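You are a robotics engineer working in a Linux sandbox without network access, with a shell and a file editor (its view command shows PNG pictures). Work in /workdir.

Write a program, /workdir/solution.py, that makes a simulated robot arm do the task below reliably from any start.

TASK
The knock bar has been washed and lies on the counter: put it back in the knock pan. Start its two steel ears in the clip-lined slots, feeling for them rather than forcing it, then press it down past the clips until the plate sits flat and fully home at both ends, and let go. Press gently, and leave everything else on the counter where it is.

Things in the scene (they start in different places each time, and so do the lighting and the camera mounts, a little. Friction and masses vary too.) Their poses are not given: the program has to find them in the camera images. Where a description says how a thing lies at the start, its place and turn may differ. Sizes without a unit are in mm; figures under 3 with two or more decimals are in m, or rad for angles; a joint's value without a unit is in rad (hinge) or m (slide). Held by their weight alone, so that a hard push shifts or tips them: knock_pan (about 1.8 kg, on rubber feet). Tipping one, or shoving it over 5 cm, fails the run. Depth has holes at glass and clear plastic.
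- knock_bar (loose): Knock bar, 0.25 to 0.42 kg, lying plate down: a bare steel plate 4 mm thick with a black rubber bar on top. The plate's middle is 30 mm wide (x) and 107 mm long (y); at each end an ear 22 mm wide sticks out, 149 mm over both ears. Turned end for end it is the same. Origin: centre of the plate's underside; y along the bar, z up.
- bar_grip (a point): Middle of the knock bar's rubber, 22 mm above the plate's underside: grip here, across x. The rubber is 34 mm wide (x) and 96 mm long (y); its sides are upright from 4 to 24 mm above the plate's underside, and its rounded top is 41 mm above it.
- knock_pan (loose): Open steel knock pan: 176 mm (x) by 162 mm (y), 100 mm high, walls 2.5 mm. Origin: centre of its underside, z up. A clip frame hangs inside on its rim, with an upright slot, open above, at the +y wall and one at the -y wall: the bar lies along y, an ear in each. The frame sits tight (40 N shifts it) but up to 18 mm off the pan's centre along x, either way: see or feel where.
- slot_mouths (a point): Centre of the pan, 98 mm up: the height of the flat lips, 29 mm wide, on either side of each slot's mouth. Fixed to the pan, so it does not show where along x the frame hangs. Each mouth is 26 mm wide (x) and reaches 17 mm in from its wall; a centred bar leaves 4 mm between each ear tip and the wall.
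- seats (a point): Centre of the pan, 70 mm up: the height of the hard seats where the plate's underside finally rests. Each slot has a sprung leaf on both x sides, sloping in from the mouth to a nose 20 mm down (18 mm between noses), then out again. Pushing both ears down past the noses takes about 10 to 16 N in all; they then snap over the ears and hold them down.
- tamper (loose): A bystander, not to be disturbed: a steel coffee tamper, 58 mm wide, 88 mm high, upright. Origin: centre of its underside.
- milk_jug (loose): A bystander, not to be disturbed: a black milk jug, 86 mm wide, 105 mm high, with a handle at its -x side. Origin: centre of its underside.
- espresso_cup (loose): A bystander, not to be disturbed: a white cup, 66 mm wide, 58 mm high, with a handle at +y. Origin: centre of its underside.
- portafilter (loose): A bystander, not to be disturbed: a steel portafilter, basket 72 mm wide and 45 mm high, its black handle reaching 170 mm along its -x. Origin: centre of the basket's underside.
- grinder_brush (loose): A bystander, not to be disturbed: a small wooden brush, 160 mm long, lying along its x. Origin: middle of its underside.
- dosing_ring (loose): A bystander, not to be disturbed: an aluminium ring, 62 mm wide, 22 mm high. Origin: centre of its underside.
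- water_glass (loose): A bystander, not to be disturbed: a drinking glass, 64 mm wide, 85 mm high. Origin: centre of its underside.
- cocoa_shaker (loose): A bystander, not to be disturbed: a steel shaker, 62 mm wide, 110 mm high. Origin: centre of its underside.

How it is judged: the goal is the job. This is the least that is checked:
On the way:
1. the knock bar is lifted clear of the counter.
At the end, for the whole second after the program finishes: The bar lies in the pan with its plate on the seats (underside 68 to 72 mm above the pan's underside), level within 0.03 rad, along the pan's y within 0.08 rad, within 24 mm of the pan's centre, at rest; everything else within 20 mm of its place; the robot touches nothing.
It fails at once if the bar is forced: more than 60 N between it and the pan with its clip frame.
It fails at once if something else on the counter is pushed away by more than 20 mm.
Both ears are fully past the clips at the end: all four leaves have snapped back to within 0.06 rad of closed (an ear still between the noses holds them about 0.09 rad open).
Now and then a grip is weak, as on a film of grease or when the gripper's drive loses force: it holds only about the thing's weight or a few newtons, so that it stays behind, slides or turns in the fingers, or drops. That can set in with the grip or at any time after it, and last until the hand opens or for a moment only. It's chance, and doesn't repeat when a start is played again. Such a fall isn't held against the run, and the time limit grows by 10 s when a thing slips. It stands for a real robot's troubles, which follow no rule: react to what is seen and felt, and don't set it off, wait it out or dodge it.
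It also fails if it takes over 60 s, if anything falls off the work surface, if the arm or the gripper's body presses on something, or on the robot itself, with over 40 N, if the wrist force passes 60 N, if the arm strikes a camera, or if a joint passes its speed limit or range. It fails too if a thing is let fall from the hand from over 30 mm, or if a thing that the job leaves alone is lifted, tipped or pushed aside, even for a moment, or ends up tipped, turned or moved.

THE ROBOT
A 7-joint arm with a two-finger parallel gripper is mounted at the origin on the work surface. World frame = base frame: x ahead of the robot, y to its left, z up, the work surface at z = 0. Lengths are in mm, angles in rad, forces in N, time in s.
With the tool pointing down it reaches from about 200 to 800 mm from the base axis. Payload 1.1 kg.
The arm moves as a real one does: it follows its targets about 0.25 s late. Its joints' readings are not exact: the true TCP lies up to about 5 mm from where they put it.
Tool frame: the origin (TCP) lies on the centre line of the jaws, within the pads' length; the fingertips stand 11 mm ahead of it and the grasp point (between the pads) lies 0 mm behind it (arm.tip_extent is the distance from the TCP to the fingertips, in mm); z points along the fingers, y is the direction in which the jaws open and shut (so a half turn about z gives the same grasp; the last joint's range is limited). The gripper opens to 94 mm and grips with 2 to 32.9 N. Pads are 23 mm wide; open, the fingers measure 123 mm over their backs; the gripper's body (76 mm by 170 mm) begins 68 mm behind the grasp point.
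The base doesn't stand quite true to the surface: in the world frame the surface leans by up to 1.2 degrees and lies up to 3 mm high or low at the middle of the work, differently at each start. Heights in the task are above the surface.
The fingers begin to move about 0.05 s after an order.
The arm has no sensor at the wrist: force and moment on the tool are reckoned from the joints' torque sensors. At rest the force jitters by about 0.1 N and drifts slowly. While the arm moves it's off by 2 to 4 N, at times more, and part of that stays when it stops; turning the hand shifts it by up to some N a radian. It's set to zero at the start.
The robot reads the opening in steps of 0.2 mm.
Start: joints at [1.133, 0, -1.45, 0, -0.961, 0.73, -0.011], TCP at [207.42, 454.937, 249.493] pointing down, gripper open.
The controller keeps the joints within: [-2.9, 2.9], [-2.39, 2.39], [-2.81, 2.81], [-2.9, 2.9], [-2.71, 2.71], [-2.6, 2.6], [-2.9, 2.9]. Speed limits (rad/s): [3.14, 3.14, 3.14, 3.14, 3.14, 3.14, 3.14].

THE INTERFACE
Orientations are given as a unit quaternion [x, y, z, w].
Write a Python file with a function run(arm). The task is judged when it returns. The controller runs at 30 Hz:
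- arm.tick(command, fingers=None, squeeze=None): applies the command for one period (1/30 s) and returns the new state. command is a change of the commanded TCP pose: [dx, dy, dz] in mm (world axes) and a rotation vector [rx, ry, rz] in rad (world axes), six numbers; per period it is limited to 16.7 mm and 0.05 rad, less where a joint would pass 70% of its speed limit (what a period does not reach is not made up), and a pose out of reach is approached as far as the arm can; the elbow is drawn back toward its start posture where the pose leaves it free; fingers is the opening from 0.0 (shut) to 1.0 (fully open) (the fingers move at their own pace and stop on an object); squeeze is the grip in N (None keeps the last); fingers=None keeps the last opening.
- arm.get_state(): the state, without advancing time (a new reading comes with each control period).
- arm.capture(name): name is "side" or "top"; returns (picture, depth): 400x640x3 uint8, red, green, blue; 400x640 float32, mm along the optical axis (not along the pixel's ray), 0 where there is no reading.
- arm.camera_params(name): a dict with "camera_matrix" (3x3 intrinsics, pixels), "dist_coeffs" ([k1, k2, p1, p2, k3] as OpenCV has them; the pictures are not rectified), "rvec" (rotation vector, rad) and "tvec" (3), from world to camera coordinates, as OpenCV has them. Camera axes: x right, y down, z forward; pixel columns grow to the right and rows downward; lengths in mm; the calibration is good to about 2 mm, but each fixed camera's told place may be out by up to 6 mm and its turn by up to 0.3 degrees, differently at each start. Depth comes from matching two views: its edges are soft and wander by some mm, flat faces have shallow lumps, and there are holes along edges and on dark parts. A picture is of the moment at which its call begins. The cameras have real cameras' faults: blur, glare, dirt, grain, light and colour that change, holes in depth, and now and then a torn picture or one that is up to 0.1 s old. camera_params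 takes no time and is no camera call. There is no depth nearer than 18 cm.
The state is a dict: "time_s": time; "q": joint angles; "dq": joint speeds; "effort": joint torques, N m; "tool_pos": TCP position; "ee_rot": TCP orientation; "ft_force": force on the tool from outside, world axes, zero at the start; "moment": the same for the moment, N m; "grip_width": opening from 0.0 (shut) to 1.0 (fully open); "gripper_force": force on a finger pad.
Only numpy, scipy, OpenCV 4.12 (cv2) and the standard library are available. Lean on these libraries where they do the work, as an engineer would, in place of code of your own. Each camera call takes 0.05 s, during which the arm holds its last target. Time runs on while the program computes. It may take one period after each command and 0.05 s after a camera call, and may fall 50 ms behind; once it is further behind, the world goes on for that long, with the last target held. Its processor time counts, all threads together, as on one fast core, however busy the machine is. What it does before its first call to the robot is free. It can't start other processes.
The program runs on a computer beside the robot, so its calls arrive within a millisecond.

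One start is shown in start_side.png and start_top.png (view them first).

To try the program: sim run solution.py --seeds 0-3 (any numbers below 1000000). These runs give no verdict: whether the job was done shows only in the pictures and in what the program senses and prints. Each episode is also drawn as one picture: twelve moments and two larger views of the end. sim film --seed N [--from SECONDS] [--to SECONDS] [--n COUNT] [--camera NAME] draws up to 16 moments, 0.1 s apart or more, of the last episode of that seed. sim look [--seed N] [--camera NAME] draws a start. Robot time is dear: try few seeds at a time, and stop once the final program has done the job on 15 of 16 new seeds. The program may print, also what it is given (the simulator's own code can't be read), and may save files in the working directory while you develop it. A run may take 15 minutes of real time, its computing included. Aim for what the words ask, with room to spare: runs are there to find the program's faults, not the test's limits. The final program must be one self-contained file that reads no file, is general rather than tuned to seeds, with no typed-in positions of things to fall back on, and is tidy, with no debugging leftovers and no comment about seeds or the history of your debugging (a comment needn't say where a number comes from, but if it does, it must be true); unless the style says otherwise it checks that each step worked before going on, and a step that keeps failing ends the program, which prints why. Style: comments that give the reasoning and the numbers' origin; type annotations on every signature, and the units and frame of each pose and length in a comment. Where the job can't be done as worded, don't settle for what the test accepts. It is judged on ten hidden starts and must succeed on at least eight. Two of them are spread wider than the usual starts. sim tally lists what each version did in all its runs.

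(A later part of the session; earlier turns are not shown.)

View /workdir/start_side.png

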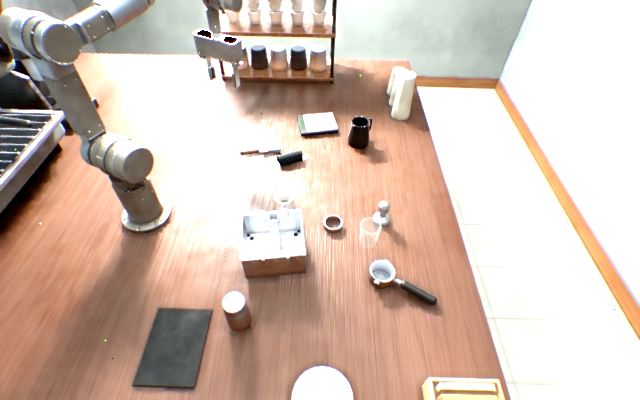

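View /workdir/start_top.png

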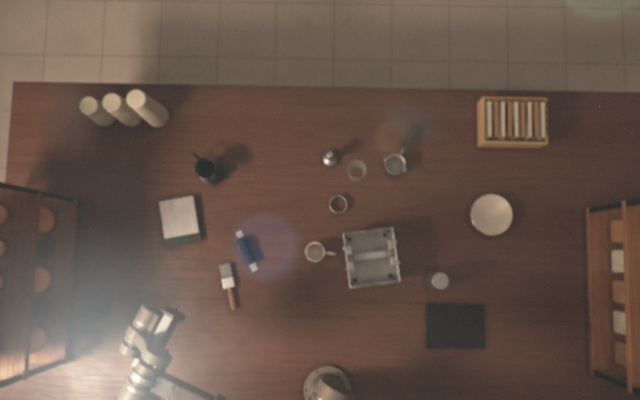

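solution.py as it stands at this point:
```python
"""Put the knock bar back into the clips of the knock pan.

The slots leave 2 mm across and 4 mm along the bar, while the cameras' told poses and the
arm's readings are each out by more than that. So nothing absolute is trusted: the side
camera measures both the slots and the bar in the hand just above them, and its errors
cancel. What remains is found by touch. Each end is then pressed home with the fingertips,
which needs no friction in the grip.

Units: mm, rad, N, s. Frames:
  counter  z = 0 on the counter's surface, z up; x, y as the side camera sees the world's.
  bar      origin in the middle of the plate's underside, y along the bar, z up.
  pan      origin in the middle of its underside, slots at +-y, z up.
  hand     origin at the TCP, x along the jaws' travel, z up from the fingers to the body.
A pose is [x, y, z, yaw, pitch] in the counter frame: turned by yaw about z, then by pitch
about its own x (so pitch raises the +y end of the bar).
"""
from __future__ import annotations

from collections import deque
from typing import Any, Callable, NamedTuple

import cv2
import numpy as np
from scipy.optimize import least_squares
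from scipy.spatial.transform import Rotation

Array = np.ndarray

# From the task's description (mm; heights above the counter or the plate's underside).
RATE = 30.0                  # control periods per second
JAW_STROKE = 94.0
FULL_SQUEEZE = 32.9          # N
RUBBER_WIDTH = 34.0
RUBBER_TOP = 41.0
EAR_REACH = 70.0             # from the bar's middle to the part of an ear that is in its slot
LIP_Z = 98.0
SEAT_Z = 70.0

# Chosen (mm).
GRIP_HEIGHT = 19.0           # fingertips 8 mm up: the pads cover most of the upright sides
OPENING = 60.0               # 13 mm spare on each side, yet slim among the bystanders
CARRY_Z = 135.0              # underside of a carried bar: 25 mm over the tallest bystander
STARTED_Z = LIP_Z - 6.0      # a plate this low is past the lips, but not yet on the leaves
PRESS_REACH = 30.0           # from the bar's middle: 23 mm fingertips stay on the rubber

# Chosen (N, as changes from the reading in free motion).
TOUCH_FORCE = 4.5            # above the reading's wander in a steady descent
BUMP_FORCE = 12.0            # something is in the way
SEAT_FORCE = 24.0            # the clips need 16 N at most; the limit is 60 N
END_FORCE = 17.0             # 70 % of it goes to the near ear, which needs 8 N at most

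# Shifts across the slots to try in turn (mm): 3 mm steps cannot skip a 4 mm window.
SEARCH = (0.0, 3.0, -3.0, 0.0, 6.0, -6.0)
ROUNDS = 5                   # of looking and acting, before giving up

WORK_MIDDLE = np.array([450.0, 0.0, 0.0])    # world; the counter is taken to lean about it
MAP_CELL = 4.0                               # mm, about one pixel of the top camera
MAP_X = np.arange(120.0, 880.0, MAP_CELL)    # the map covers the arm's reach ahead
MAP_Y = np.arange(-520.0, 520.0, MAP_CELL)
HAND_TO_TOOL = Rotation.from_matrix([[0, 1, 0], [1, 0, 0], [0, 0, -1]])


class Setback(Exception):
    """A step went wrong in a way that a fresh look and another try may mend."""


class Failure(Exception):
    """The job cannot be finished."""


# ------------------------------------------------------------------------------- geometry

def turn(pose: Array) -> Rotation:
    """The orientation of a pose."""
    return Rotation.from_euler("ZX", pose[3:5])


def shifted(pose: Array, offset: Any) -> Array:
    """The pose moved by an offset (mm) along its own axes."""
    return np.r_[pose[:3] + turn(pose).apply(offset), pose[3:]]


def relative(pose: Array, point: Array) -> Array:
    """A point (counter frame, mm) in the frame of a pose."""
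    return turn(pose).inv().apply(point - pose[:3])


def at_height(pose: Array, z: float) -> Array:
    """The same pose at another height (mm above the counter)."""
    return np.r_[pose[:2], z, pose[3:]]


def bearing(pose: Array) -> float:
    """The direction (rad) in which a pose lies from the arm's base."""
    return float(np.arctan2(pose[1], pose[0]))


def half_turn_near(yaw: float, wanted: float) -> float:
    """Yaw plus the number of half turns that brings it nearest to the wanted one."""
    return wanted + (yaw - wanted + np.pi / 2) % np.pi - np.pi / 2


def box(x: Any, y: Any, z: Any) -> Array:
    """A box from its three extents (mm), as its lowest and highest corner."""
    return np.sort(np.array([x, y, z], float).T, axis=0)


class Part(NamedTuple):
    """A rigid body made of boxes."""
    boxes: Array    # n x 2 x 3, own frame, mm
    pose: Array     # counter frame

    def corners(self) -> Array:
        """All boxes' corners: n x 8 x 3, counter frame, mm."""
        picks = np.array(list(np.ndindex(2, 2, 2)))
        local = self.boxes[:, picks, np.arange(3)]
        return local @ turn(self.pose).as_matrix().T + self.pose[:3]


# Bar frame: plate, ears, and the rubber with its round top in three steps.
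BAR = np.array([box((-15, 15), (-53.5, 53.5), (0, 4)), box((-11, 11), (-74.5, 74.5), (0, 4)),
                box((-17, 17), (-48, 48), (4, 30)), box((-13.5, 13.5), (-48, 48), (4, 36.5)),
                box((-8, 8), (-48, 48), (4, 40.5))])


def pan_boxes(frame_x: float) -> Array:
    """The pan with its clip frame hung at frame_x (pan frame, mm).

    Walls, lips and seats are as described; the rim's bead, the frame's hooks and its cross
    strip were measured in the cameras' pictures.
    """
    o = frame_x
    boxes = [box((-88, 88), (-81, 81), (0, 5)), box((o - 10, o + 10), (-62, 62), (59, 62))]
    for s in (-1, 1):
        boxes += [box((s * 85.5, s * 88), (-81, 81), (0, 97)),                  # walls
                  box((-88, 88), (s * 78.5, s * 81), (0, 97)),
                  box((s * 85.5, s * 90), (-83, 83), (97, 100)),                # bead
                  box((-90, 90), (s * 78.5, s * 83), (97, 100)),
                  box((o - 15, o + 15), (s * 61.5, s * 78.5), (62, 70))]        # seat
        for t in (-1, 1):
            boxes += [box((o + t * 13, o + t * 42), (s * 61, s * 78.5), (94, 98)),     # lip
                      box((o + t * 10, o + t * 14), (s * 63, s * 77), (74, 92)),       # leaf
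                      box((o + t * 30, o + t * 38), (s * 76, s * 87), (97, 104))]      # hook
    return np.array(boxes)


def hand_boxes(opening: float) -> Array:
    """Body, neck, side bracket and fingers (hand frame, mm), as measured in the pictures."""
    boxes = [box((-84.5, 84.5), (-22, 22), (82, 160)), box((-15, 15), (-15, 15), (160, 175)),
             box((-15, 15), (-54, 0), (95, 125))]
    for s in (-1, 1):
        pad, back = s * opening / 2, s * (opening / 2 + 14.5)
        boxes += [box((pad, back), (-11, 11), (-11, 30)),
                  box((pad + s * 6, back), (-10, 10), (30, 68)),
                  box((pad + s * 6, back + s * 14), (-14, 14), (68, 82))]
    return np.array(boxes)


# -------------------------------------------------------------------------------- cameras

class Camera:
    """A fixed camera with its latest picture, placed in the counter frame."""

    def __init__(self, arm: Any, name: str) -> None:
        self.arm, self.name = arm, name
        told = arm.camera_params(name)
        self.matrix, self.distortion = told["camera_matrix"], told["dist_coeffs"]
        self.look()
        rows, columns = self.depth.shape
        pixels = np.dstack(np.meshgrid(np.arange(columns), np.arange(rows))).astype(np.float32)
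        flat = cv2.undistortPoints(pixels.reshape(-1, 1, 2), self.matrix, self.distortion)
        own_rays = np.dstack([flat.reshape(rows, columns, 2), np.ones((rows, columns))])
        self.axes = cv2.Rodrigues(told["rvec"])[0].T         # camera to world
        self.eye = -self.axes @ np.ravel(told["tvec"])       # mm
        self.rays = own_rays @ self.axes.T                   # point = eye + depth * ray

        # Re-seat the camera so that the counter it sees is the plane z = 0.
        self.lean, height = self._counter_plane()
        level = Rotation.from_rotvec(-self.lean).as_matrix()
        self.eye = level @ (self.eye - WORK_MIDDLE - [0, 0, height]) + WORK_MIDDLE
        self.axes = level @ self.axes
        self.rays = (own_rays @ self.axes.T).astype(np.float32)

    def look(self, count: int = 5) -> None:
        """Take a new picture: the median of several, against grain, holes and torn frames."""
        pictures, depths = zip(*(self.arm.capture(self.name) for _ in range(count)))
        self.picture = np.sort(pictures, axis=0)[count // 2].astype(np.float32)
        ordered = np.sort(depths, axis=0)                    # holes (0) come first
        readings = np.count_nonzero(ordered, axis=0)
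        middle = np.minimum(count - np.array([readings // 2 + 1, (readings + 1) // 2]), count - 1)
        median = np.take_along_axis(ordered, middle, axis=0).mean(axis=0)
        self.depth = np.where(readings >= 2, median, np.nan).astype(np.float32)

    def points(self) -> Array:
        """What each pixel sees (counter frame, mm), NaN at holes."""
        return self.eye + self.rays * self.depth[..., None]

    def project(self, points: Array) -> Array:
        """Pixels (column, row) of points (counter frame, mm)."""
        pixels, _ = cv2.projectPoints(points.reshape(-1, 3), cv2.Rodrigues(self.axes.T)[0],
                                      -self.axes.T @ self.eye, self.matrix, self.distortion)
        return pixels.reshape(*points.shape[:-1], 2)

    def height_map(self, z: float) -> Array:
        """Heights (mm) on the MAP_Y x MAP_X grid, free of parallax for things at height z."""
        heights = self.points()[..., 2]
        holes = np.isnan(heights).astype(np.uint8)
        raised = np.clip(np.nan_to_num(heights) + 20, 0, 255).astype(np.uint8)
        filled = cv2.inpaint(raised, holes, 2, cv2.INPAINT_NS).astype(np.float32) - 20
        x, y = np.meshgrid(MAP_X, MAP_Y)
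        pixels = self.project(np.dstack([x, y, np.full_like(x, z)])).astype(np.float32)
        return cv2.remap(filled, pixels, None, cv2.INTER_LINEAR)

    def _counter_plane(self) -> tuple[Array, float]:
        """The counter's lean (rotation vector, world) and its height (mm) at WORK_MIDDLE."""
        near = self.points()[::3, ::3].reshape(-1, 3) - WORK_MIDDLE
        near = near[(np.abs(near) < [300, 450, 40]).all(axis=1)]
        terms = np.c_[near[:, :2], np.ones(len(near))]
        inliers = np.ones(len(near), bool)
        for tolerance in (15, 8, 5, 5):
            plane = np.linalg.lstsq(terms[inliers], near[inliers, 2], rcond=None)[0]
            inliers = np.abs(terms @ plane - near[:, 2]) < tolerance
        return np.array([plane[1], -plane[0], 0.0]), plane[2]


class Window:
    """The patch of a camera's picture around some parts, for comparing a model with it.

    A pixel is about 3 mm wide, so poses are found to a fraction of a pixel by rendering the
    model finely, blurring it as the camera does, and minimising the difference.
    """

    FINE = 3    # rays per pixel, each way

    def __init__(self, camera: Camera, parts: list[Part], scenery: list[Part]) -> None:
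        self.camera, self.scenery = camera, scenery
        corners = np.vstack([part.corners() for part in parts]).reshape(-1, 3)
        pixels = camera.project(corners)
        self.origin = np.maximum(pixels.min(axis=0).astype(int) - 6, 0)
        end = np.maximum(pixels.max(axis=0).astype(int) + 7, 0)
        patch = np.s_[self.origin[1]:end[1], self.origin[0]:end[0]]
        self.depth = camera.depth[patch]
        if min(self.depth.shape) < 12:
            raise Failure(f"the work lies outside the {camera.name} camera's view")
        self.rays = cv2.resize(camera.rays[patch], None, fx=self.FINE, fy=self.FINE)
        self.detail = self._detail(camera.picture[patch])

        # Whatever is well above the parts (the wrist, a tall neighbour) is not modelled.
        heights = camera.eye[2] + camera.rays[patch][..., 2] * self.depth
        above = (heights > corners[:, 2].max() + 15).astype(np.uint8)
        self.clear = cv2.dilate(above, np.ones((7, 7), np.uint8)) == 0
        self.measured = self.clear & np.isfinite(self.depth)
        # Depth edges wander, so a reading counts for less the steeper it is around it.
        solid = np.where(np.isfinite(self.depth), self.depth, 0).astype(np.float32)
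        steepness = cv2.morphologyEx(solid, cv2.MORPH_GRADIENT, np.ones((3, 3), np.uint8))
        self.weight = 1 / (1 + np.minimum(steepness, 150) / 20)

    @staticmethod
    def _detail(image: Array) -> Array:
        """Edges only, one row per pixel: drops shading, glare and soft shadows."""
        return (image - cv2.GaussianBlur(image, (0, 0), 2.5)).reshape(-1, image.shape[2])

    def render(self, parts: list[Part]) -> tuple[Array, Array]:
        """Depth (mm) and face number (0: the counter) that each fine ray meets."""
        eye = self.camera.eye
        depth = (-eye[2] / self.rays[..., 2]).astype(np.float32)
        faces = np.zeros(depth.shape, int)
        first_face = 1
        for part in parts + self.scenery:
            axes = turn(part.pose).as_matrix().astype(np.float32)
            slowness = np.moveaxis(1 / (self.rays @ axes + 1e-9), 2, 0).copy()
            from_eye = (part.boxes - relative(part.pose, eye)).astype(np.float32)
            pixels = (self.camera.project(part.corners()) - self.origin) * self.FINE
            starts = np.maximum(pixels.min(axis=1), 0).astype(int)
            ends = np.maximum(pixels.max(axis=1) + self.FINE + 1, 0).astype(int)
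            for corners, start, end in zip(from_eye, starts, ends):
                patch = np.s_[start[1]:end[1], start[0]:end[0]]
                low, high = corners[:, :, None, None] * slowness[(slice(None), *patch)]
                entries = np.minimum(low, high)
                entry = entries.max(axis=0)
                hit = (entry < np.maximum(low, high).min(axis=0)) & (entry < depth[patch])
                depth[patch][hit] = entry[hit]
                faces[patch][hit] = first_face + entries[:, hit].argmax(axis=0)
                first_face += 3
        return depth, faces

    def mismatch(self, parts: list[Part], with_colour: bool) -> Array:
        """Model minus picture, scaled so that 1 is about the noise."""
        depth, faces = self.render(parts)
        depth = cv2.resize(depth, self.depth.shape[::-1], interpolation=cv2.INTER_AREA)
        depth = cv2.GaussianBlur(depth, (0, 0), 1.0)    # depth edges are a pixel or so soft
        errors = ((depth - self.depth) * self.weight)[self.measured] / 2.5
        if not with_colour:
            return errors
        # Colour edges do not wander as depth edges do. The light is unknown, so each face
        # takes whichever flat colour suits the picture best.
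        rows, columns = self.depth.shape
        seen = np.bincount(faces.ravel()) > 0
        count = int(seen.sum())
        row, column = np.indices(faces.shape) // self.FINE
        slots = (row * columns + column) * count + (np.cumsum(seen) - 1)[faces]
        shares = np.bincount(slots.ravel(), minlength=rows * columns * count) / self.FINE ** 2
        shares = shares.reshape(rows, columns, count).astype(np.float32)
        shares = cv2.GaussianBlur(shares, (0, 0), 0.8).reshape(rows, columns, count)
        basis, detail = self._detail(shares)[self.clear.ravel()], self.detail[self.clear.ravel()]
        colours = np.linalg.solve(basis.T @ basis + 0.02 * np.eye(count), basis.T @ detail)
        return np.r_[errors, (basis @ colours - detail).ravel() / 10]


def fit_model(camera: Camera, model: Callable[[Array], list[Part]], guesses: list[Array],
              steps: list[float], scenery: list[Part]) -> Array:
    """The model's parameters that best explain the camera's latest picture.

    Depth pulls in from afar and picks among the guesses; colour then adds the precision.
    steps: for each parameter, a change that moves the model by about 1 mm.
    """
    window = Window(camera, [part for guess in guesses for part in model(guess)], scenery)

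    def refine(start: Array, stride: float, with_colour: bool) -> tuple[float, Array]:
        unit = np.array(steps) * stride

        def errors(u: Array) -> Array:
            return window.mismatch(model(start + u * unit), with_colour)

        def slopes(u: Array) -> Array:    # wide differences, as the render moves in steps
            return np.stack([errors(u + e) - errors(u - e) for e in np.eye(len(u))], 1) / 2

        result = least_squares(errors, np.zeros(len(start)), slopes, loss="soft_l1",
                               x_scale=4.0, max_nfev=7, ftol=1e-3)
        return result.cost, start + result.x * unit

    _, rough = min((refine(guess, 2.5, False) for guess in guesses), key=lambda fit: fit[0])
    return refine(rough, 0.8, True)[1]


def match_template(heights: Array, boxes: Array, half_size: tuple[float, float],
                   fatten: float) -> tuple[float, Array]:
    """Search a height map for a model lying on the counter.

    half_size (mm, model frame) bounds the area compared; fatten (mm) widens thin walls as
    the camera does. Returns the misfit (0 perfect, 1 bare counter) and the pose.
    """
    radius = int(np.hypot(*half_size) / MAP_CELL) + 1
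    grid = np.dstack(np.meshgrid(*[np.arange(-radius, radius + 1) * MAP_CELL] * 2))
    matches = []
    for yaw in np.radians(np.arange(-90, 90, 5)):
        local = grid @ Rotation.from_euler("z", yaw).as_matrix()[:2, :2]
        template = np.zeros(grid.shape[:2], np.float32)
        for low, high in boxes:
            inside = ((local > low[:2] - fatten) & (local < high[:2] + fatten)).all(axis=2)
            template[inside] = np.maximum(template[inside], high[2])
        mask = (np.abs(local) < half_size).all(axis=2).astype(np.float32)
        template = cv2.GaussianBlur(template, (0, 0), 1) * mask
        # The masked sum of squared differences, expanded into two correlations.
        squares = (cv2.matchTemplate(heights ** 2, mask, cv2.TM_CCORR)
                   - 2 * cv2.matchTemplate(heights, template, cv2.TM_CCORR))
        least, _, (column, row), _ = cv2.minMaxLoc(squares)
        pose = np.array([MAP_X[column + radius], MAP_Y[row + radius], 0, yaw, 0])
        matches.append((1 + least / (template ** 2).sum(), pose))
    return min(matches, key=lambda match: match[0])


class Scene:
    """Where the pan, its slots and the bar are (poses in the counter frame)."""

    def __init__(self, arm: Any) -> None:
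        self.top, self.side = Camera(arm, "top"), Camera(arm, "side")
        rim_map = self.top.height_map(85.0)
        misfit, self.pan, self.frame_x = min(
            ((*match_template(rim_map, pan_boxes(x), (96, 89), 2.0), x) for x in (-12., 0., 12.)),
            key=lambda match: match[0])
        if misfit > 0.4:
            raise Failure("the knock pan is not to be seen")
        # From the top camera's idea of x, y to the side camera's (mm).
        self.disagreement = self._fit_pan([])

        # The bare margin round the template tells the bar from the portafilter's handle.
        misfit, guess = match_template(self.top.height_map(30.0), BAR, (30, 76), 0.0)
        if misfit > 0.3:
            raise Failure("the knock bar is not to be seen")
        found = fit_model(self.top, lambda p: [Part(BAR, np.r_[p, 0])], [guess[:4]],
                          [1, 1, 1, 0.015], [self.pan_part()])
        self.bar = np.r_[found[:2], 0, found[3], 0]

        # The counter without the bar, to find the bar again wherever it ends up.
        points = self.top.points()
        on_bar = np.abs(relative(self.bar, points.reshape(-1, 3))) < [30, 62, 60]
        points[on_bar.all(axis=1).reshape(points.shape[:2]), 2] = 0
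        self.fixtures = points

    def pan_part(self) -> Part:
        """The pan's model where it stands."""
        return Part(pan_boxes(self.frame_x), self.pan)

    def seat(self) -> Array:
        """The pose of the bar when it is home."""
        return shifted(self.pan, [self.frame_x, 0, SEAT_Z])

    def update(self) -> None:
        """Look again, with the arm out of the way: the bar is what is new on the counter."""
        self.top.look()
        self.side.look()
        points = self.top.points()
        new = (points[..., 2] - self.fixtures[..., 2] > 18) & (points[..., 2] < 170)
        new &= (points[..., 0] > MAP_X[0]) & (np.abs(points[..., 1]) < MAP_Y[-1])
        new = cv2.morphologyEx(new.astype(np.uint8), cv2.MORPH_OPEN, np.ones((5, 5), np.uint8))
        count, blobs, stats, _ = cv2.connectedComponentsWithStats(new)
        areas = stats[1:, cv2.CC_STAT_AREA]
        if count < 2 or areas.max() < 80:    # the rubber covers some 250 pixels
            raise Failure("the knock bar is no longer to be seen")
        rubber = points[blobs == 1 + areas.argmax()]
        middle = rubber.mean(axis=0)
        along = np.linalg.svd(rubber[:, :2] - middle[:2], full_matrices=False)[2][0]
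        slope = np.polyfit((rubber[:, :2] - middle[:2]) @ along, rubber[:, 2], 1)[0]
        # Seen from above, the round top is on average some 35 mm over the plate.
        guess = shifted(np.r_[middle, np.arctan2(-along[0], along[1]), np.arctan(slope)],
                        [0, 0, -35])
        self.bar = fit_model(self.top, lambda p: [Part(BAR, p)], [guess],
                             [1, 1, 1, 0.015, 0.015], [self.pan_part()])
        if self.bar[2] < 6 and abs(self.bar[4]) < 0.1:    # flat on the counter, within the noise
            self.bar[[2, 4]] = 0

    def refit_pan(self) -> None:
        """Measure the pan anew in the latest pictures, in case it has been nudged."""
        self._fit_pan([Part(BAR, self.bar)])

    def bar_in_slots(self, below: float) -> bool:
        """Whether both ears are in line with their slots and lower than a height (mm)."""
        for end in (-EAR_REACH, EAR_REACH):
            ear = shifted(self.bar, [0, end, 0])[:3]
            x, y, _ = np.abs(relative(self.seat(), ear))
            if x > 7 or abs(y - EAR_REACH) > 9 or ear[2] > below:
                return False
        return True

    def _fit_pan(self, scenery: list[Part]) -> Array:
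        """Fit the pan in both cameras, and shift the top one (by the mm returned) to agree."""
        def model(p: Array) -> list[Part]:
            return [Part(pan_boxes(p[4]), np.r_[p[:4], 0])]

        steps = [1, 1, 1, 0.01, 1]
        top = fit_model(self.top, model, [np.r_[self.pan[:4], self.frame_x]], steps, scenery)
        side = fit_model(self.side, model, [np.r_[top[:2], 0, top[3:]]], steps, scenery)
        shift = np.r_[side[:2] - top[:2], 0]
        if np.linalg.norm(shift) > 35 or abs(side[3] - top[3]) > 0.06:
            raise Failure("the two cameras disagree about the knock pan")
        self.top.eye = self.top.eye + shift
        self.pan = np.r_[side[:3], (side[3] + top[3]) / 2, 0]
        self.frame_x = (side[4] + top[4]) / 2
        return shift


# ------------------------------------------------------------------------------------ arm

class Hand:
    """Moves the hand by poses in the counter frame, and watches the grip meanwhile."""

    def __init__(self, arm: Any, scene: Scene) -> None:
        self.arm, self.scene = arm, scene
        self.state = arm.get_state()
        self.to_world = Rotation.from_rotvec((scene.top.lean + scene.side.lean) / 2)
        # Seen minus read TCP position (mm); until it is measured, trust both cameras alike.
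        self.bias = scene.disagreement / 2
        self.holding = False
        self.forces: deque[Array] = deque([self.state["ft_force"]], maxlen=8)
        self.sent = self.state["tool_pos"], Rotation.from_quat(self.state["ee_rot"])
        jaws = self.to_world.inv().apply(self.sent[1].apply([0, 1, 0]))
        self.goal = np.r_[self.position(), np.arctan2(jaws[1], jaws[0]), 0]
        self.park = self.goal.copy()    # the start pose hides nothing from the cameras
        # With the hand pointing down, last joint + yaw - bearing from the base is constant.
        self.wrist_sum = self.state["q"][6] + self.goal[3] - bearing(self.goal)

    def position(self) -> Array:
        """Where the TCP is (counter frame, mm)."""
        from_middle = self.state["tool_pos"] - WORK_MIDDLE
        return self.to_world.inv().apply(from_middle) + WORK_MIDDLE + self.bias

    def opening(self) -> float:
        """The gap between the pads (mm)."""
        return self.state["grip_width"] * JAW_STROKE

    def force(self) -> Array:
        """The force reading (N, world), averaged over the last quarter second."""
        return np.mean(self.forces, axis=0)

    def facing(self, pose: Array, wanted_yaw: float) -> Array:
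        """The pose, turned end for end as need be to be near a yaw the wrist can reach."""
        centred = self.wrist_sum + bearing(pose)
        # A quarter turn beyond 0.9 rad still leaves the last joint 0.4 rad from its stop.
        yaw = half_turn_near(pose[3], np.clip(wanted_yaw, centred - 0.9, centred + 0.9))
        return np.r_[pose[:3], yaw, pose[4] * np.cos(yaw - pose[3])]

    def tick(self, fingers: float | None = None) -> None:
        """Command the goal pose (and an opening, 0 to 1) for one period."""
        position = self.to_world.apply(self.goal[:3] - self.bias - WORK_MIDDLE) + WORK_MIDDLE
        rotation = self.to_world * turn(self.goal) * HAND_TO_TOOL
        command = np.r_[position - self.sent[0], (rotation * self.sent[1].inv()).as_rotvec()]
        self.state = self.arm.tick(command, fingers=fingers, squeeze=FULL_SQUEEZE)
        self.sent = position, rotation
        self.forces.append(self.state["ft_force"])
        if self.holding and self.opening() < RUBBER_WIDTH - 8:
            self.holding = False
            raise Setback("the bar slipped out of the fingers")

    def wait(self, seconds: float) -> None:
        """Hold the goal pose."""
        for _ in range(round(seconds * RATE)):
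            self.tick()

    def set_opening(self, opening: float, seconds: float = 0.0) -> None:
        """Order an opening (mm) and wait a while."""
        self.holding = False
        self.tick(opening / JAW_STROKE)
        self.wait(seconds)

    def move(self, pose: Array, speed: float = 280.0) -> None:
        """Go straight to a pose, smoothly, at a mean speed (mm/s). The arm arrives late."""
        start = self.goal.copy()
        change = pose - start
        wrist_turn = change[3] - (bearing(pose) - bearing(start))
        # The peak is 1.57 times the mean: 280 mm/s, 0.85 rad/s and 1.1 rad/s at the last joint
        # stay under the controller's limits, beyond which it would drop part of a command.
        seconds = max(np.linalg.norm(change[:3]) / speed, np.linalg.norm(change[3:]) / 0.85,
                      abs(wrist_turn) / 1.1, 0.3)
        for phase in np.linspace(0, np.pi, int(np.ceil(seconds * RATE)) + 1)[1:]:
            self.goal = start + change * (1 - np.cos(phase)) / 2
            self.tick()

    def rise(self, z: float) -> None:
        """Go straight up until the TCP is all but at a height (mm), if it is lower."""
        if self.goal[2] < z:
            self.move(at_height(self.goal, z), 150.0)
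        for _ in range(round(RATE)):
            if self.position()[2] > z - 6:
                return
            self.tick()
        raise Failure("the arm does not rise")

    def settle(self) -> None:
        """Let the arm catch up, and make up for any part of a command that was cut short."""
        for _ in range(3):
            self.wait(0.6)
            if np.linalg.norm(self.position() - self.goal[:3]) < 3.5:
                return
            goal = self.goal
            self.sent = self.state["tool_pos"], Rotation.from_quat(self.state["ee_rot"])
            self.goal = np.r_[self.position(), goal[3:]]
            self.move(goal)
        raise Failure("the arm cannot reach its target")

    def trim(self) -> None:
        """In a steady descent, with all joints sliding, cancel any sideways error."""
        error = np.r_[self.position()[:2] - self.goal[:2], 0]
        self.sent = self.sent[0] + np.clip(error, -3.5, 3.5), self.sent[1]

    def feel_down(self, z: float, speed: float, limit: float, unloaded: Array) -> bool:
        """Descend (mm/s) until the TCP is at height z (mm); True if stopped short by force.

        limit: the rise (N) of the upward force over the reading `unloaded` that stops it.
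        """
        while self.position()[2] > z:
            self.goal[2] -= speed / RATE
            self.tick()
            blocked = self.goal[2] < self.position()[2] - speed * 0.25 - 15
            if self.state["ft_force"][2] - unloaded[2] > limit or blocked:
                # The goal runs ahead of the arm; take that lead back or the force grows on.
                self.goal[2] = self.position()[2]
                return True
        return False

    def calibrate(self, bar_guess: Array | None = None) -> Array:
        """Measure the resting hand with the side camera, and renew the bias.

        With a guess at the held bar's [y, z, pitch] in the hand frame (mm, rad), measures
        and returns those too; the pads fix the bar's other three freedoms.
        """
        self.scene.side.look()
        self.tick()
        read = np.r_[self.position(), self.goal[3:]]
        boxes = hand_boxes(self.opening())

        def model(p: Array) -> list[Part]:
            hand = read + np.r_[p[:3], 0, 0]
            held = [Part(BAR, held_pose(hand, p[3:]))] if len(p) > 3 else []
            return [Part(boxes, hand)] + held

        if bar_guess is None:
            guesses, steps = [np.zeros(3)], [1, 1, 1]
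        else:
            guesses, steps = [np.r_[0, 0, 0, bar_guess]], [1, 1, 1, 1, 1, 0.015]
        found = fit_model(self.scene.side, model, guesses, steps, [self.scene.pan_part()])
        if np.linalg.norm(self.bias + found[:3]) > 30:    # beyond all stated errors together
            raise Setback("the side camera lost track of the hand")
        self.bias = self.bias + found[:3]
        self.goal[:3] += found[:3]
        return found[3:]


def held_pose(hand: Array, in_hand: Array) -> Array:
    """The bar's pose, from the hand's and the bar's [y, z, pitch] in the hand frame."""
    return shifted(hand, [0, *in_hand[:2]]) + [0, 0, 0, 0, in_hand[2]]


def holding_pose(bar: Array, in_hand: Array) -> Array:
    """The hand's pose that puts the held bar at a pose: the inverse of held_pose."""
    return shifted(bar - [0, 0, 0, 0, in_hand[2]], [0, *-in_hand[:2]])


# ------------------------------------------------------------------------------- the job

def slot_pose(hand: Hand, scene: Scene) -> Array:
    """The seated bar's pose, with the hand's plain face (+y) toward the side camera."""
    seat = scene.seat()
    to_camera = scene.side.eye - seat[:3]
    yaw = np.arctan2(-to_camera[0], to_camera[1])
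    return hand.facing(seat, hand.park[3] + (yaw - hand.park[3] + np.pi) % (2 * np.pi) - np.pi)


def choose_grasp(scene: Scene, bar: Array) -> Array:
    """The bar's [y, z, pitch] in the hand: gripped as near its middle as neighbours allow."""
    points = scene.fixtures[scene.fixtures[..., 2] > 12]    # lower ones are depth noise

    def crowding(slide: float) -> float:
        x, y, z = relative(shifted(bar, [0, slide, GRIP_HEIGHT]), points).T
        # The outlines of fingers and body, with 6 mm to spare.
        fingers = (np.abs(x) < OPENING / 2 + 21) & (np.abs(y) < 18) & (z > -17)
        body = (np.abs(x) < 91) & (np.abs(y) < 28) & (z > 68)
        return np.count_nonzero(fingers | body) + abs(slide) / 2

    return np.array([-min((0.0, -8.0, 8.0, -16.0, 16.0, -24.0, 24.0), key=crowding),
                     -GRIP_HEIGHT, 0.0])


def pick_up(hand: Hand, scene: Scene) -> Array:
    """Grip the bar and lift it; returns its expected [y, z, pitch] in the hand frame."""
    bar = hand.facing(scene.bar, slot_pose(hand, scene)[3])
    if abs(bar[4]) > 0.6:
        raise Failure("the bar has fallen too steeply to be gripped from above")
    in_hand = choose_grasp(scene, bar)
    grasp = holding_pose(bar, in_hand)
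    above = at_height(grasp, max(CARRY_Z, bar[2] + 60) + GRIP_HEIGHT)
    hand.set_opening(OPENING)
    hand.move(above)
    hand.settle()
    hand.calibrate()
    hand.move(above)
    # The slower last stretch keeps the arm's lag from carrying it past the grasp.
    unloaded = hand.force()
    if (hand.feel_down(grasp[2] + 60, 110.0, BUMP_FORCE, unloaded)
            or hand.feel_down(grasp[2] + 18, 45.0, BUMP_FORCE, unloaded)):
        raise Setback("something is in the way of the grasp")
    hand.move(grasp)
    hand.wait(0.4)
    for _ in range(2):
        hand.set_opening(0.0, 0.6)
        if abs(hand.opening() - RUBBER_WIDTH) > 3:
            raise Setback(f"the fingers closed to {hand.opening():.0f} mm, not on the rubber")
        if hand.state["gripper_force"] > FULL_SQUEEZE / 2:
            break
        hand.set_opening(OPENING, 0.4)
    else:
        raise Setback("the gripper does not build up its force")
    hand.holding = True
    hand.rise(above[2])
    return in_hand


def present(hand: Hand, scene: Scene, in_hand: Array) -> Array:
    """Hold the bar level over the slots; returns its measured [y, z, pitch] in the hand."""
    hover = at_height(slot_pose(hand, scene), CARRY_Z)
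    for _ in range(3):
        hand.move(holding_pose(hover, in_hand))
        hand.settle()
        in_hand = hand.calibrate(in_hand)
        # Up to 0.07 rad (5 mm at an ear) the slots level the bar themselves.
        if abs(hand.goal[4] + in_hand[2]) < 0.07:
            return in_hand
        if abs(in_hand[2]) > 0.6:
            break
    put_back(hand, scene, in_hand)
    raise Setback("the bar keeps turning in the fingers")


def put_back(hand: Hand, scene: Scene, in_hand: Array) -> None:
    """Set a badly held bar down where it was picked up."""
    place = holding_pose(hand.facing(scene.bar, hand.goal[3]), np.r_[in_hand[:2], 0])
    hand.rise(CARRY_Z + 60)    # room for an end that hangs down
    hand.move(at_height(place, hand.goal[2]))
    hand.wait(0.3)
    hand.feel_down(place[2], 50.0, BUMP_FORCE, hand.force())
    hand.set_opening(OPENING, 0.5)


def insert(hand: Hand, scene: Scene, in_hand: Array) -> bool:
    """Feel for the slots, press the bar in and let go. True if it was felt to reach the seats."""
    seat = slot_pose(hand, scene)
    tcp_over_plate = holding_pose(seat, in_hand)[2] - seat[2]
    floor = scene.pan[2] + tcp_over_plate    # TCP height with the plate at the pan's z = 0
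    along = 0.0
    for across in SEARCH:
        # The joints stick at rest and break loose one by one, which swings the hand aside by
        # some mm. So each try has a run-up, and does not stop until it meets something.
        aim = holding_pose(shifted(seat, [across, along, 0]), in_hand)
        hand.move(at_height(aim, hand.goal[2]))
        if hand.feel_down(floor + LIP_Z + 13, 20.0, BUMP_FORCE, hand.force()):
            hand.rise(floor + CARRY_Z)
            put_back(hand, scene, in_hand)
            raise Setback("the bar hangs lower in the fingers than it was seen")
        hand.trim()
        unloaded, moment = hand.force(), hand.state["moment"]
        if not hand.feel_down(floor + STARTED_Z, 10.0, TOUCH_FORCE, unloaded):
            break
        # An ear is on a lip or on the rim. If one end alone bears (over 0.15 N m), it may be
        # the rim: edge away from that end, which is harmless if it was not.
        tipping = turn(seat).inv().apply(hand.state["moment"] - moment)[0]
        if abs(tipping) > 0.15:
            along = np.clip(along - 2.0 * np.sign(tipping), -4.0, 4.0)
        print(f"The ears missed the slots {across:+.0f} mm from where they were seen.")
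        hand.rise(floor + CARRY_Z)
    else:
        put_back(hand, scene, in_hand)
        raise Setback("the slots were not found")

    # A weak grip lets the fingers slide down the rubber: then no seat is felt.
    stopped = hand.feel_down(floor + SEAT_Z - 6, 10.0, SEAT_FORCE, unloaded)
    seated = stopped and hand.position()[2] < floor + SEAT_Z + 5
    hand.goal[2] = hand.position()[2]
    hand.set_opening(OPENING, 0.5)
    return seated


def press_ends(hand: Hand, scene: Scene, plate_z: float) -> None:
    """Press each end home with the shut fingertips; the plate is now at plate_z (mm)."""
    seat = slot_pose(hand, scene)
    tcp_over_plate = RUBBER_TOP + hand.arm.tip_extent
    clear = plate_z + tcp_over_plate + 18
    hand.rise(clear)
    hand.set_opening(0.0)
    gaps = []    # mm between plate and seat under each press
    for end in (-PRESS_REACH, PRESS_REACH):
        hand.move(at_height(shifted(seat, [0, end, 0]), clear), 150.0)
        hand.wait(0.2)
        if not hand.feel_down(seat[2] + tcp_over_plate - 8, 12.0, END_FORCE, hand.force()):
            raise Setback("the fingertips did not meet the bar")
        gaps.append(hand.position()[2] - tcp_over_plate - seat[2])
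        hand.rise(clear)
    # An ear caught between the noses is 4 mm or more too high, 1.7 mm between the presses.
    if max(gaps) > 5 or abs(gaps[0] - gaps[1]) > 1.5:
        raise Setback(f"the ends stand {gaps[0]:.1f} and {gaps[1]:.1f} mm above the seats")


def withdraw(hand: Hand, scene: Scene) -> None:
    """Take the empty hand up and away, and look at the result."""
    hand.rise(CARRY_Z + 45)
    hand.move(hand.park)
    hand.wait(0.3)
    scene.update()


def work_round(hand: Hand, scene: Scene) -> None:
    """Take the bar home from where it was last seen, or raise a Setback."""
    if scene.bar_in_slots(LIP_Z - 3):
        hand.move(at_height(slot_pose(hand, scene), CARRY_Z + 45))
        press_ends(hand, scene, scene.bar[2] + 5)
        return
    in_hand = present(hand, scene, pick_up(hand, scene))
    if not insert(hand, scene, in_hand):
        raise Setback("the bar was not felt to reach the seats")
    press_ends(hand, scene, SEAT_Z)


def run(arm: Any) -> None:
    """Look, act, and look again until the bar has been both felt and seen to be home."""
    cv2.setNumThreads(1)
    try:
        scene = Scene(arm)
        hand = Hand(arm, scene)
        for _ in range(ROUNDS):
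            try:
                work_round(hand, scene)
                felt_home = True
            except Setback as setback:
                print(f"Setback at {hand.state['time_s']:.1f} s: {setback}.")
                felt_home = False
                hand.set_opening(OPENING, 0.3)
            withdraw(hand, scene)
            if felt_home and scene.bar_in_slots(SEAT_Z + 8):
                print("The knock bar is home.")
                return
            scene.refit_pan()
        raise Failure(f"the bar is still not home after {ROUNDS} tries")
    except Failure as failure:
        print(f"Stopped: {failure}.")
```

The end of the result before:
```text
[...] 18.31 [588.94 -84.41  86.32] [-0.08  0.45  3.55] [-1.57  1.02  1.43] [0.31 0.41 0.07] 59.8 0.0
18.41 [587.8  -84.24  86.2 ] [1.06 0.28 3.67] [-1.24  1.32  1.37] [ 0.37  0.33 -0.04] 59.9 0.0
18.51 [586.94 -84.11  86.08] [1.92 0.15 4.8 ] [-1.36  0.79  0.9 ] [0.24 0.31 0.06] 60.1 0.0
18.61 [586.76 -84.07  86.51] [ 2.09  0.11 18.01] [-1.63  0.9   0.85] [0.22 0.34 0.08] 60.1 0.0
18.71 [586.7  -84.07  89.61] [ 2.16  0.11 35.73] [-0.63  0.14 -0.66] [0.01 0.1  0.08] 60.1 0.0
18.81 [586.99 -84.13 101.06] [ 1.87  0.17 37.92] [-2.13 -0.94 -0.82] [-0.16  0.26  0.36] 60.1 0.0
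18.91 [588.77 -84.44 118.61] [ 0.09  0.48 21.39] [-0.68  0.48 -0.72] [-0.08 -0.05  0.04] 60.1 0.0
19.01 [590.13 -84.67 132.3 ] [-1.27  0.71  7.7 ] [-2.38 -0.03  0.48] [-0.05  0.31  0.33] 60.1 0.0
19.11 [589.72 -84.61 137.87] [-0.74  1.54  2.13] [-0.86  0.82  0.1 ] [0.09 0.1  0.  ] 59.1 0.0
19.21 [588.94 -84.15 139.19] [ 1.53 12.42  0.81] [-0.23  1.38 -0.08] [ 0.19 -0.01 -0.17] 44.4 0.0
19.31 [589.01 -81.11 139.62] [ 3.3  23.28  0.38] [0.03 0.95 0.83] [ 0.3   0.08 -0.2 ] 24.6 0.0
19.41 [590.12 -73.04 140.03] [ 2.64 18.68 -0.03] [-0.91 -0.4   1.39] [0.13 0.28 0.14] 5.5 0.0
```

```bash
cd /workdir; cat > ed2.py <<'E'
s=open('solution.py').read()
def R(a,b):
    global s
    assert s.count(a)==1,a
    s=s.replace(a,b)
a=s.index("        def model(p: Array) -> list[Part]:\n            hand = read");b=s.index("        if np.linalg.norm(self.bias + found")
s=s[:a]+'''        def model(p: Array) -> list[Part]:
            """p: the hand's shift, then the bar's y and z if held, then its pitch if free."""
            hand = read + np.r_[p[:3], 0, 0]
            if len(p) == 3:
                return [Part(boxes, hand)]
            return [Part(boxes, hand), Part(BAR, held_pose(hand, np.r_[p[3:], 0][:3]))]

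        def fit(guess: Array) -> Array:
            steps = [1, 1, 1, 1, 1, 0.015][:len(guess)]
            return fit_model(self.scene.side, model, guess, steps, [self.scene.pan_part()])

        found = fit(np.zeros(3) if bar_guess is None else np.r_[0, 0, 0, bar_guess])
        if bar_guess is not None and abs(found[5]) < PITCH_NOISE:
            found = np.r_[fit(found[:5]), 0]
'''+s[b:]
R("guesses: list[Array],\n              steps","guess: Array,\n              steps")
R("Depth pulls in from afar and picks among the guesses; colour then adds the precision.","Depth pulls in from a guess up to some 15 mm out; colour then adds the precision.")
R("[part for guess in guesses for part in model(guess)]","model(guess)")
R("with_colour: bool) -> tuple[float, Array]:","with_colour: bool) -> Array:")
R("return result.cost, start + result.x * unit","return start + result.x * unit")
R('''    _, rough = min((refine(guess, 2.5, False) for guess in guesses), key=lambda fit: fit[0])
    return refine(rough, 0.8, True)[1]''','''    return refine(refine(guess, 2.5, False), 0.8, True)''')
R("[guess[:4]]","guess[:4]");R("[Part(BAR, p)], [guess],","[Part(BAR, p)], guess,")
R("[np.r_[self.pan[:4], self.frame_x]]","np.r_[self.pan[:4], self.frame_x]");R("[np.r_[top[:2], 0, top[3:]]]","np.r_[top[:2], 0, top[3:]]")
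R('''        if self.bar[2] < 6 and abs(self.bar[4]) < 0.1:    # flat on the counter, within the noise
            self.bar[[2, 4]] = 0
''','''        if abs(self.bar[4]) < PITCH_NOISE:
            self.bar[4] = 0
            if self.bar[2] < 6:    # on the counter, within the depth's lumps
                self.bar[2] = 0
''')
R('''# Shifts across''','''# A level bar was seen pitched by up to 0.07 rad, so a pitch under this (rad) is taken as none.
PITCH_NOISE = 0.11
# The moment is reported about a point this far (m) above the held plate, by the ratio of
# moment to sideways force when pressing.
MOMENT_ARM = 0.17

# Shifts across''')
R("3 mm steps cannot skip a 4 mm window.","3 mm steps cannot skip a 4 mm window.\n# Zero comes twice, as the first miss may have been along the bar.")
R('''        # Up to 0.07 rad (5 mm at an ear) the slots level the bar themselves.
        if abs(hand.goal[4] + in_hand[2]) < 0.07:''','''        if abs(hand.goal[4] + in_hand[2]) < PITCH_NOISE:    # the seats level out the rest''')
a=s.index("    seat = slot_pose(hand, scene)\n    tcp_over_plate = holding");b=s.index("    # A weak grip lets")
s=s[:a]+'''    seat = slot_pose(hand, scene)
    along = 0.0
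    for attempt, across in enumerate(SEARCH):
        # Measured before every try: a miss or a weak grip may have moved the bar in the hand.
        in_hand = present(hand, scene, in_hand)
        aim = holding_pose(shifted(seat, [across, along, 0]), in_hand)
        floor = aim[2] - SEAT_Z    # TCP height less the plate's height over the pan's underside
        # The joints stick at rest and break loose one by one, which swings the hand aside by
        # some mm. So each try has a run-up, and does not stop until it meets something.
        hand.move(at_height(aim, hand.goal[2]))
        if not hand.feel_down(floor + LIP_Z + 13, 20.0, BUMP_FORCE, hand.force()):
            hand.trim()
            unloaded, unloaded_moment = hand.force(), hand.plate_moment()
            if not hand.feel_down(floor + STARTED_Z, 10.0, TOUCH_FORCE, unloaded):
                break
            # An ear is on a lip or on the rim. If one end alone bears (0.3 N m at the touch
            # force), it may be the rim: edge away from that end by half the clearance.
            tipping = turn(seat).inv().apply(hand.plate_moment() - unloaded_moment)[0]
            if attempt == 0 and abs(tipping) > 0.15:
                along = -2.0 * np.sign(tipping)
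        print(f"The ears missed the slots, {across:+.0f} mm across from where they were seen.")
        hand.rise(floor + CARRY_Z)
    else:
        put_back(hand, scene, in_hand)
        raise Setback("the slots were not found")

'''+s[b:]
R('''    def facing(''','''    def plate_moment(self) -> Array:
        """The moment reading (N m, world) taken about the held plate."""
        return self.state["moment"] + np.cross([0, 0, MOMENT_ARM], self.state["ft_force"])

    def facing(''')
R('''    in_hand = present(hand, scene, pick_up(hand, scene))
    if not insert(hand, scene, in_hand):''','''    if not insert(hand, scene, pick_up(hand, scene)):''')
R('''        for _ in range(ROUNDS):
            try:''','''        repressed = False
        for _ in range(ROUNDS):
            if scene.bar_in_slots(SEATED_Z):
                # It looks home but did not feel so. A second press settles that or nothing will.
                if repressed:
                    raise Failure("the bar looks home, but its ends do not feel level")
                repressed = True
            try:''')
R("scene.bar_in_slots(SEAT_Z + 8)","scene.bar_in_slots(SEATED_Z)")
R("PRESS_REACH =","SEATED_Z = SEAT_Z + 7.0      # the cameras' check of a seated plate; touch is the finer one\nPRESS_REACH =")
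open('solution.py','w').write(s)
E
python3 ed2.py
cat > inj.py <<'E'
_MODE={'3219':'x','3647':'y','28277':'drop','9517':'weak','37341':'droppan','6874':'weaklip'}
_n={'k':0,'t':0}
def _mode(h): return _MODE['%d'%abs(h.arm.camera_params('top')['tvec'][0]*1000)]
_hp=Hand.calibrate
def _cal(h,g=None):
    r=_hp(h,g);m=_mode(h)
    if g is not None:
        _n['k']+=1;e={'x':[3.6,0,0],'y':[0,5.5,0],'weaklip':[5,0,0] if _n['k']==1 else [0,0,0]}.get(m,[0,0,0]);e=turn(h.goal).apply(e);h.bias=h.bias+e;h.goal[:3]+=e
    return r
Hand.calibrate=_cal
_ins=insert
def insert(h,s,ih):
    m=_mode(h);_n['t']+=1
    if _n['t']>1:return _ins(h,s,ih)
    real=h.arm;t0=h.state['time_s']
    class P:
        def __getattr__(_,k):return getattr(real,k)
        def tick(_,c,fingers=None,squeeze=None):
            t=h.state['time_s']-t0
            if m in('weak','weaklip') and _n['k'] and h.position()[2]<135:squeeze=2.5
            t1={'drop':.55,'droppan':3.2}.get(m,1e9)
            if t1<t<t1+.17:fingers=.45
            elif t1+.17<=t<t1+.25:fingers=0
            return real.tick(c,fingers=fingers,squeeze=squeeze)
    h.arm=P()
    try:return _ins(h,s,ih)
    finally:h.arm=real
E
cat solution.py devtail.py inj.py > dev.py; sim run dev.py --seeds 4-9
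```

```text
seed 4: ran (38.63 s, 4.75 s of it while the program computed)
  peaks (forces smoothed over 0.04 s; joint_speed as a share of its limit): {'wrist_N': 21.91, 'joint_speed': 0.37}
  printed:
          pan [ 652.94 -180.19    0.28   -0.42    0.  ] 0.6 [2.89 0.47 0.  ]
      4.4 cal bias [-3.68 -2.49 -3.3 ] inhand []
     11.2 cal bias [-3.93 -2.87 -4.07] inhand [ -1.44 -20.62   0.  ]
     15.6 feel True 4.5 rel seat [-0.57  1.83 47.96] dF [-0.92 -1.19  5.52]
    The ears missed the slots, +0 mm across from where they were seen.
     17.4 cal bias [-3.79 -3.3  -4.71] inhand [ -0.9  -19.42   0.  ]
     25.0 feel True 24.0 rel seat [ 2.4   1.04 19.19] dF [-7.72  1.82 24.17]
     28.8 feel True 17.0 rel seat [ -0.76 -30.    51.96] dF [-3.74 -0.34 17.12]
     32.3 feel True 17.0 rel seat [-0.89 30.1  51.86] dF [-7.1  -0.33 17.66]
          seen bar [ 652.74 -180.78   70.1    -0.42    0.  ] rel seat [-0.51 -0.62 -0.18] dyaw -0.001
    The knock bar is home.
    rec 3219
seed 5: ran (48.26 s, 6.14 s of it while the program computed)
  peaks (forces smoothed over 0.04 s; joint_speed as a share of its limit): {'wrist_N': 22.24, 'joint_speed': 0.47}
  printed:
          pan [565.87 148.73   0.38  -0.22   0.  ] 18.7 [-2.5  -1.64  0.  ]
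      4.9 cal bias [-2.43 -3.57  0.98] inhand []
     11.1 cal bias [-1.46 -4.87  1.22] inhand [  0.39 -21.14   0.  ]
     14.7 feel True 4.5 rel seat [-0.49 -0.85 49.47] dF [-1.23  0.64  4.99]
    The ears missed the slots, +0 mm across from where they were seen.
     16.4 cal bias [-1.31 -4.78  0.77] inhand [ -0.63 -21.37   0.  ]
     20.8 feel True 4.5 rel seat [ 2.6   1.82 47.64] dF [ 0.98 -2.26  6.05]
    The ears missed the slots, +3 mm across from where they were seen.
     22.5 cal bias [-1.42 -4.96  1.06] inhand [ -0.06 -21.1    0.  ]
     26.6 feel True 4.5 rel seat [-3.09  2.06 48.2 ] dF [-0.15  0.99  4.65]
    The ears missed the slots, -3 mm across from where they were seen.
     28.3 cal bias [-0.34 -5.32  2.03] inhand [ -0.88 -21.93   0.  ]
     35.8 feel True 24.0 rel seat [-1.17  2.67 21.  ] dF [-4.89 -1.86 24.92]
     39.5 feel True 17.0 rel seat [ -0.82 -30.5   52.72] dF [-3.5  -2.95 17.68]
     42.9 feel True 17.0 rel seat [-1.36 30.05 52.75] dF [-5.86 -3.57 17.24]
          seen bar [585.15 148.89  68.61  -0.19   0.  ] rel seat [ 0.14  4.31 -1.77] dyaw 0.027
    The knock bar is home.
    rec 3647
seed 6: ran (61.2 s, 5.32 s of it while the program computed)
  peaks (forces smoothed over 0.04 s; joint_speed as a share of its limit): {'wrist_N': 4.03, 'joint_speed': 0.56}
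  printed:
          pan [603.15 -85.93   0.28  -0.13   0.  ] -14.3 [4.75 7.31 0.  ]
      4.4 cal bias [ 3.39 -0.18 -3.92] inhand []
    Setback at 9.7 s: the bar slipped out of the fingers.
          seen bar [659.13 107.17   9.24   2.18  -0.21] rel seat [ 44.71 198.75 -61.04] dyaw -0.836
          pan [603.17 -85.98   0.24  -0.13   0.  ] -14.6 [-0.19 -0.13  0.  ]
     17.7 cal bias [ 1.75  1.03 -3.72] inhand []
    Setback at 20.9 s: the fingers closed to 42 mm, not on the rubber.
          seen bar [661.82 106.88   9.04   2.19  -0.25] rel seat [ 48.04 198.79 -61.2 ] dyaw -0.823
          pan [602.98 -86.08   0.2   -0.13   0.  ] -14.4 [ 0.15 -0.04  0.  ]
     29.3 cal bias [ 1.35  1.03 -3.73] inhand []
    Setback at 32.5 s: the fingers closed to 42 mm, not on the rubber.
          seen bar [661.5  103.46  10.28   2.16  -0.2 ] rel seat [ 48.13 195.47 -59.92] dyaw -0.856
          pan [603.02 -86.13   0.3   -0.13   0.  ] -14.5 [-0.03  0.03  0.  ]
     40.7 cal bias [ 1.65  0.33 -3.73] inhand []
    Setback at 43.7 s: the fingers closed to 41 mm, not on the rubber.
          seen bar [661.38 103.01  10.25   2.16  -0.18] rel seat [ 47.89 195.11 -60.05] dyaw -0.849
          pan [603.21 -86.01   0.25  -0.13   0.  ] -14.5 [-0.02 -0.04  0.  ]
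     51.7 cal bias [ 1.7   0.81 -4.16] inhand []
    Setback at 54.7 s: the fingers closed to 41 mm, not on the rubber.
          seen bar [662.4  101.52   9.13   2.2   -0.2 ] rel seat [ 49.15 193.56 -61.12] dyaw -0.810
          pan [602.98 -85.93   0.09  -0.13   0.  ] -14.4 [-0.25  0.17  0.  ]
    Stopped: the bar is still not home after 5 tries.
    rec 28277
seed 7: ran (37.71 s, 3.88 s of it while the program computed)
  peaks (forces smoothed over 0.04 s; joint_speed as a share of its limit): {'wrist_N': 21.76, 'joint_speed': 0.36}
  printed:
          pan [462.62 135.09  -0.24  -0.28   0.  ] -0.2 [-5.01  1.59  0.  ]
      4.6 cal bias [-4.77 -1.33  0.46] inhand []
     10.7 cal bias [-3.28 -3.21  0.07] inhand [ -3.24 -21.07   0.  ]
     17.8 feel False 24.0 rel seat [-0.52  4.   15.05] dF [-0.83  0.57  5.38]
    Setback at 18.4 s: the bar was not felt to reach the seats.
          seen bar [462.34 133.15  77.04   2.85   0.  ] rel seat [ 0.47 -1.95  7.28] dyaw -0.019
          pan [462.53 134.81   0.43  -0.28   0.  ] -0.4 [-0.03 -0.33  0.  ]
     28.6 feel True 17.0 rel seat [ -0.66 -30.79  51.86] dF [-3.83 -1.73 17.33]
     32.8 feel True 17.0 rel seat [-0.94 30.04 51.86] dF [-3.55 -1.68 18.35]
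          seen bar [463.   134.86  70.36   2.86   0.  ] rel seat [ 0.83  0.17 -0.07] dyaw -0.002
    The knock bar is home.
    rec 9517
seed 8: ran (32.68 s, 3.72 s of it while the program computed)
  peaks (forces smoothed over 0.04 s; joint_speed as a share of its limit): {'wrist_N': 20.67, 'joint_speed': 0.48}
  printed:
          pan [ 526.69 -109.81   -0.04    0.29    0.  ] -0.4 [-2.36 -5.41  0.  ]
      4.4 cal bias [ -0.65 -10.39  -0.52] inhand []
     10.7 cal bias [-2.2  -9.68 -1.31] inhand [ -0.27 -18.16   0.  ]
    Setback at 12.4 s: the bar slipped out of the fingers.
          seen bar [ 526.04 -109.96   70.91    0.3     0.  ] rel seat [-0.23  0.04  0.95] dyaw 0.010
          pan [ 526.96 -109.44   -0.32    0.29    0.  ] -0.5 [0.3  0.21 0.  ]
     22.9 feel True 17.0 rel seat [ -0.92 -29.97  51.3 ] dF [-4.    1.05 17.7 ]
     26.8 feel True 17.0 rel seat [-0.9  30.23 51.21] dF [-3.37  2.4  17.42]
          seen bar [ 526.55 -109.95   71.86    0.3     0.  ] rel seat [-0.05 -0.37  2.19] dyaw 0.010
    The knock bar is home.
    rec 37341
seed 9: ran (43.66 s, 3.91 s of it while the program computed)
  peaks (forces smoothed over 0.04 s; joint_speed as a share of its limit): {'wrist_N': 20.67, 'joint_speed': 0.43}
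  printed:
          pan [618.58 158.6    0.35   0.28   0.  ] -2.4 [-13.41   0.01   0.  ]
      5.2 cal bias [-5.48 -0.4  -2.32] inhand []
     12.4 cal bias [-4.51 -1.27 -1.27] inhand [ -2.5 -21.3   0. ]
     15.9 feel True 4.5 rel seat [-0.74  3.82 49.07] dF [-0.53  1.31  5.68]
    The ears missed the slots, +0 mm across from where they were seen.
     17.7 cal bias [-4.94 -1.18 -1.53] inhand [ -2.68 -21.78   0.  ]
     24.6 feel False 24.0 rel seat [ 2.31  2.45 15.58] dF [4.7  0.3  8.79]
    Setback at 25.2 s: the bar was not felt to reach the seats.
          seen bar [613.82 156.61  65.86  -2.87   0.  ] rel seat [-2.77 -0.6  -4.49] dyaw -0.006
          pan [618.7  158.74   0.78   0.28   0.  ] -2.7 [-0.03  0.05  0.  ]
     34.7 feel True 17.0 rel seat [ -0.56 -29.97  50.26] dF [-4.96 -1.62 17.26]
     38.3 feel True 17.0 rel seat [-0.52 30.04 50.36] dF [-2.06 -1.02 17.  ]
          seen bar [614.36 156.53  65.68  -2.87   0.  ] rel seat [-2.12 -0.94 -5.1 ] dyaw -0.005
    The knock bar is home.
    rec 6874
seed 4 drawn, picture: /workdir/pics/film_22_4.png
seed 5 drawn, picture: /workdir/pics/film_22_5.png
seed 6 drawn, picture: /workdir/pics/film_22_6.png
seed 7 drawn, picture: /workdir/pics/film_22_7.png
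seed 8 drawn, picture: /workdir/pics/film_22_8.png
seed 9 drawn, picture: /workdir/pics/film_22_9.png
6 run
```

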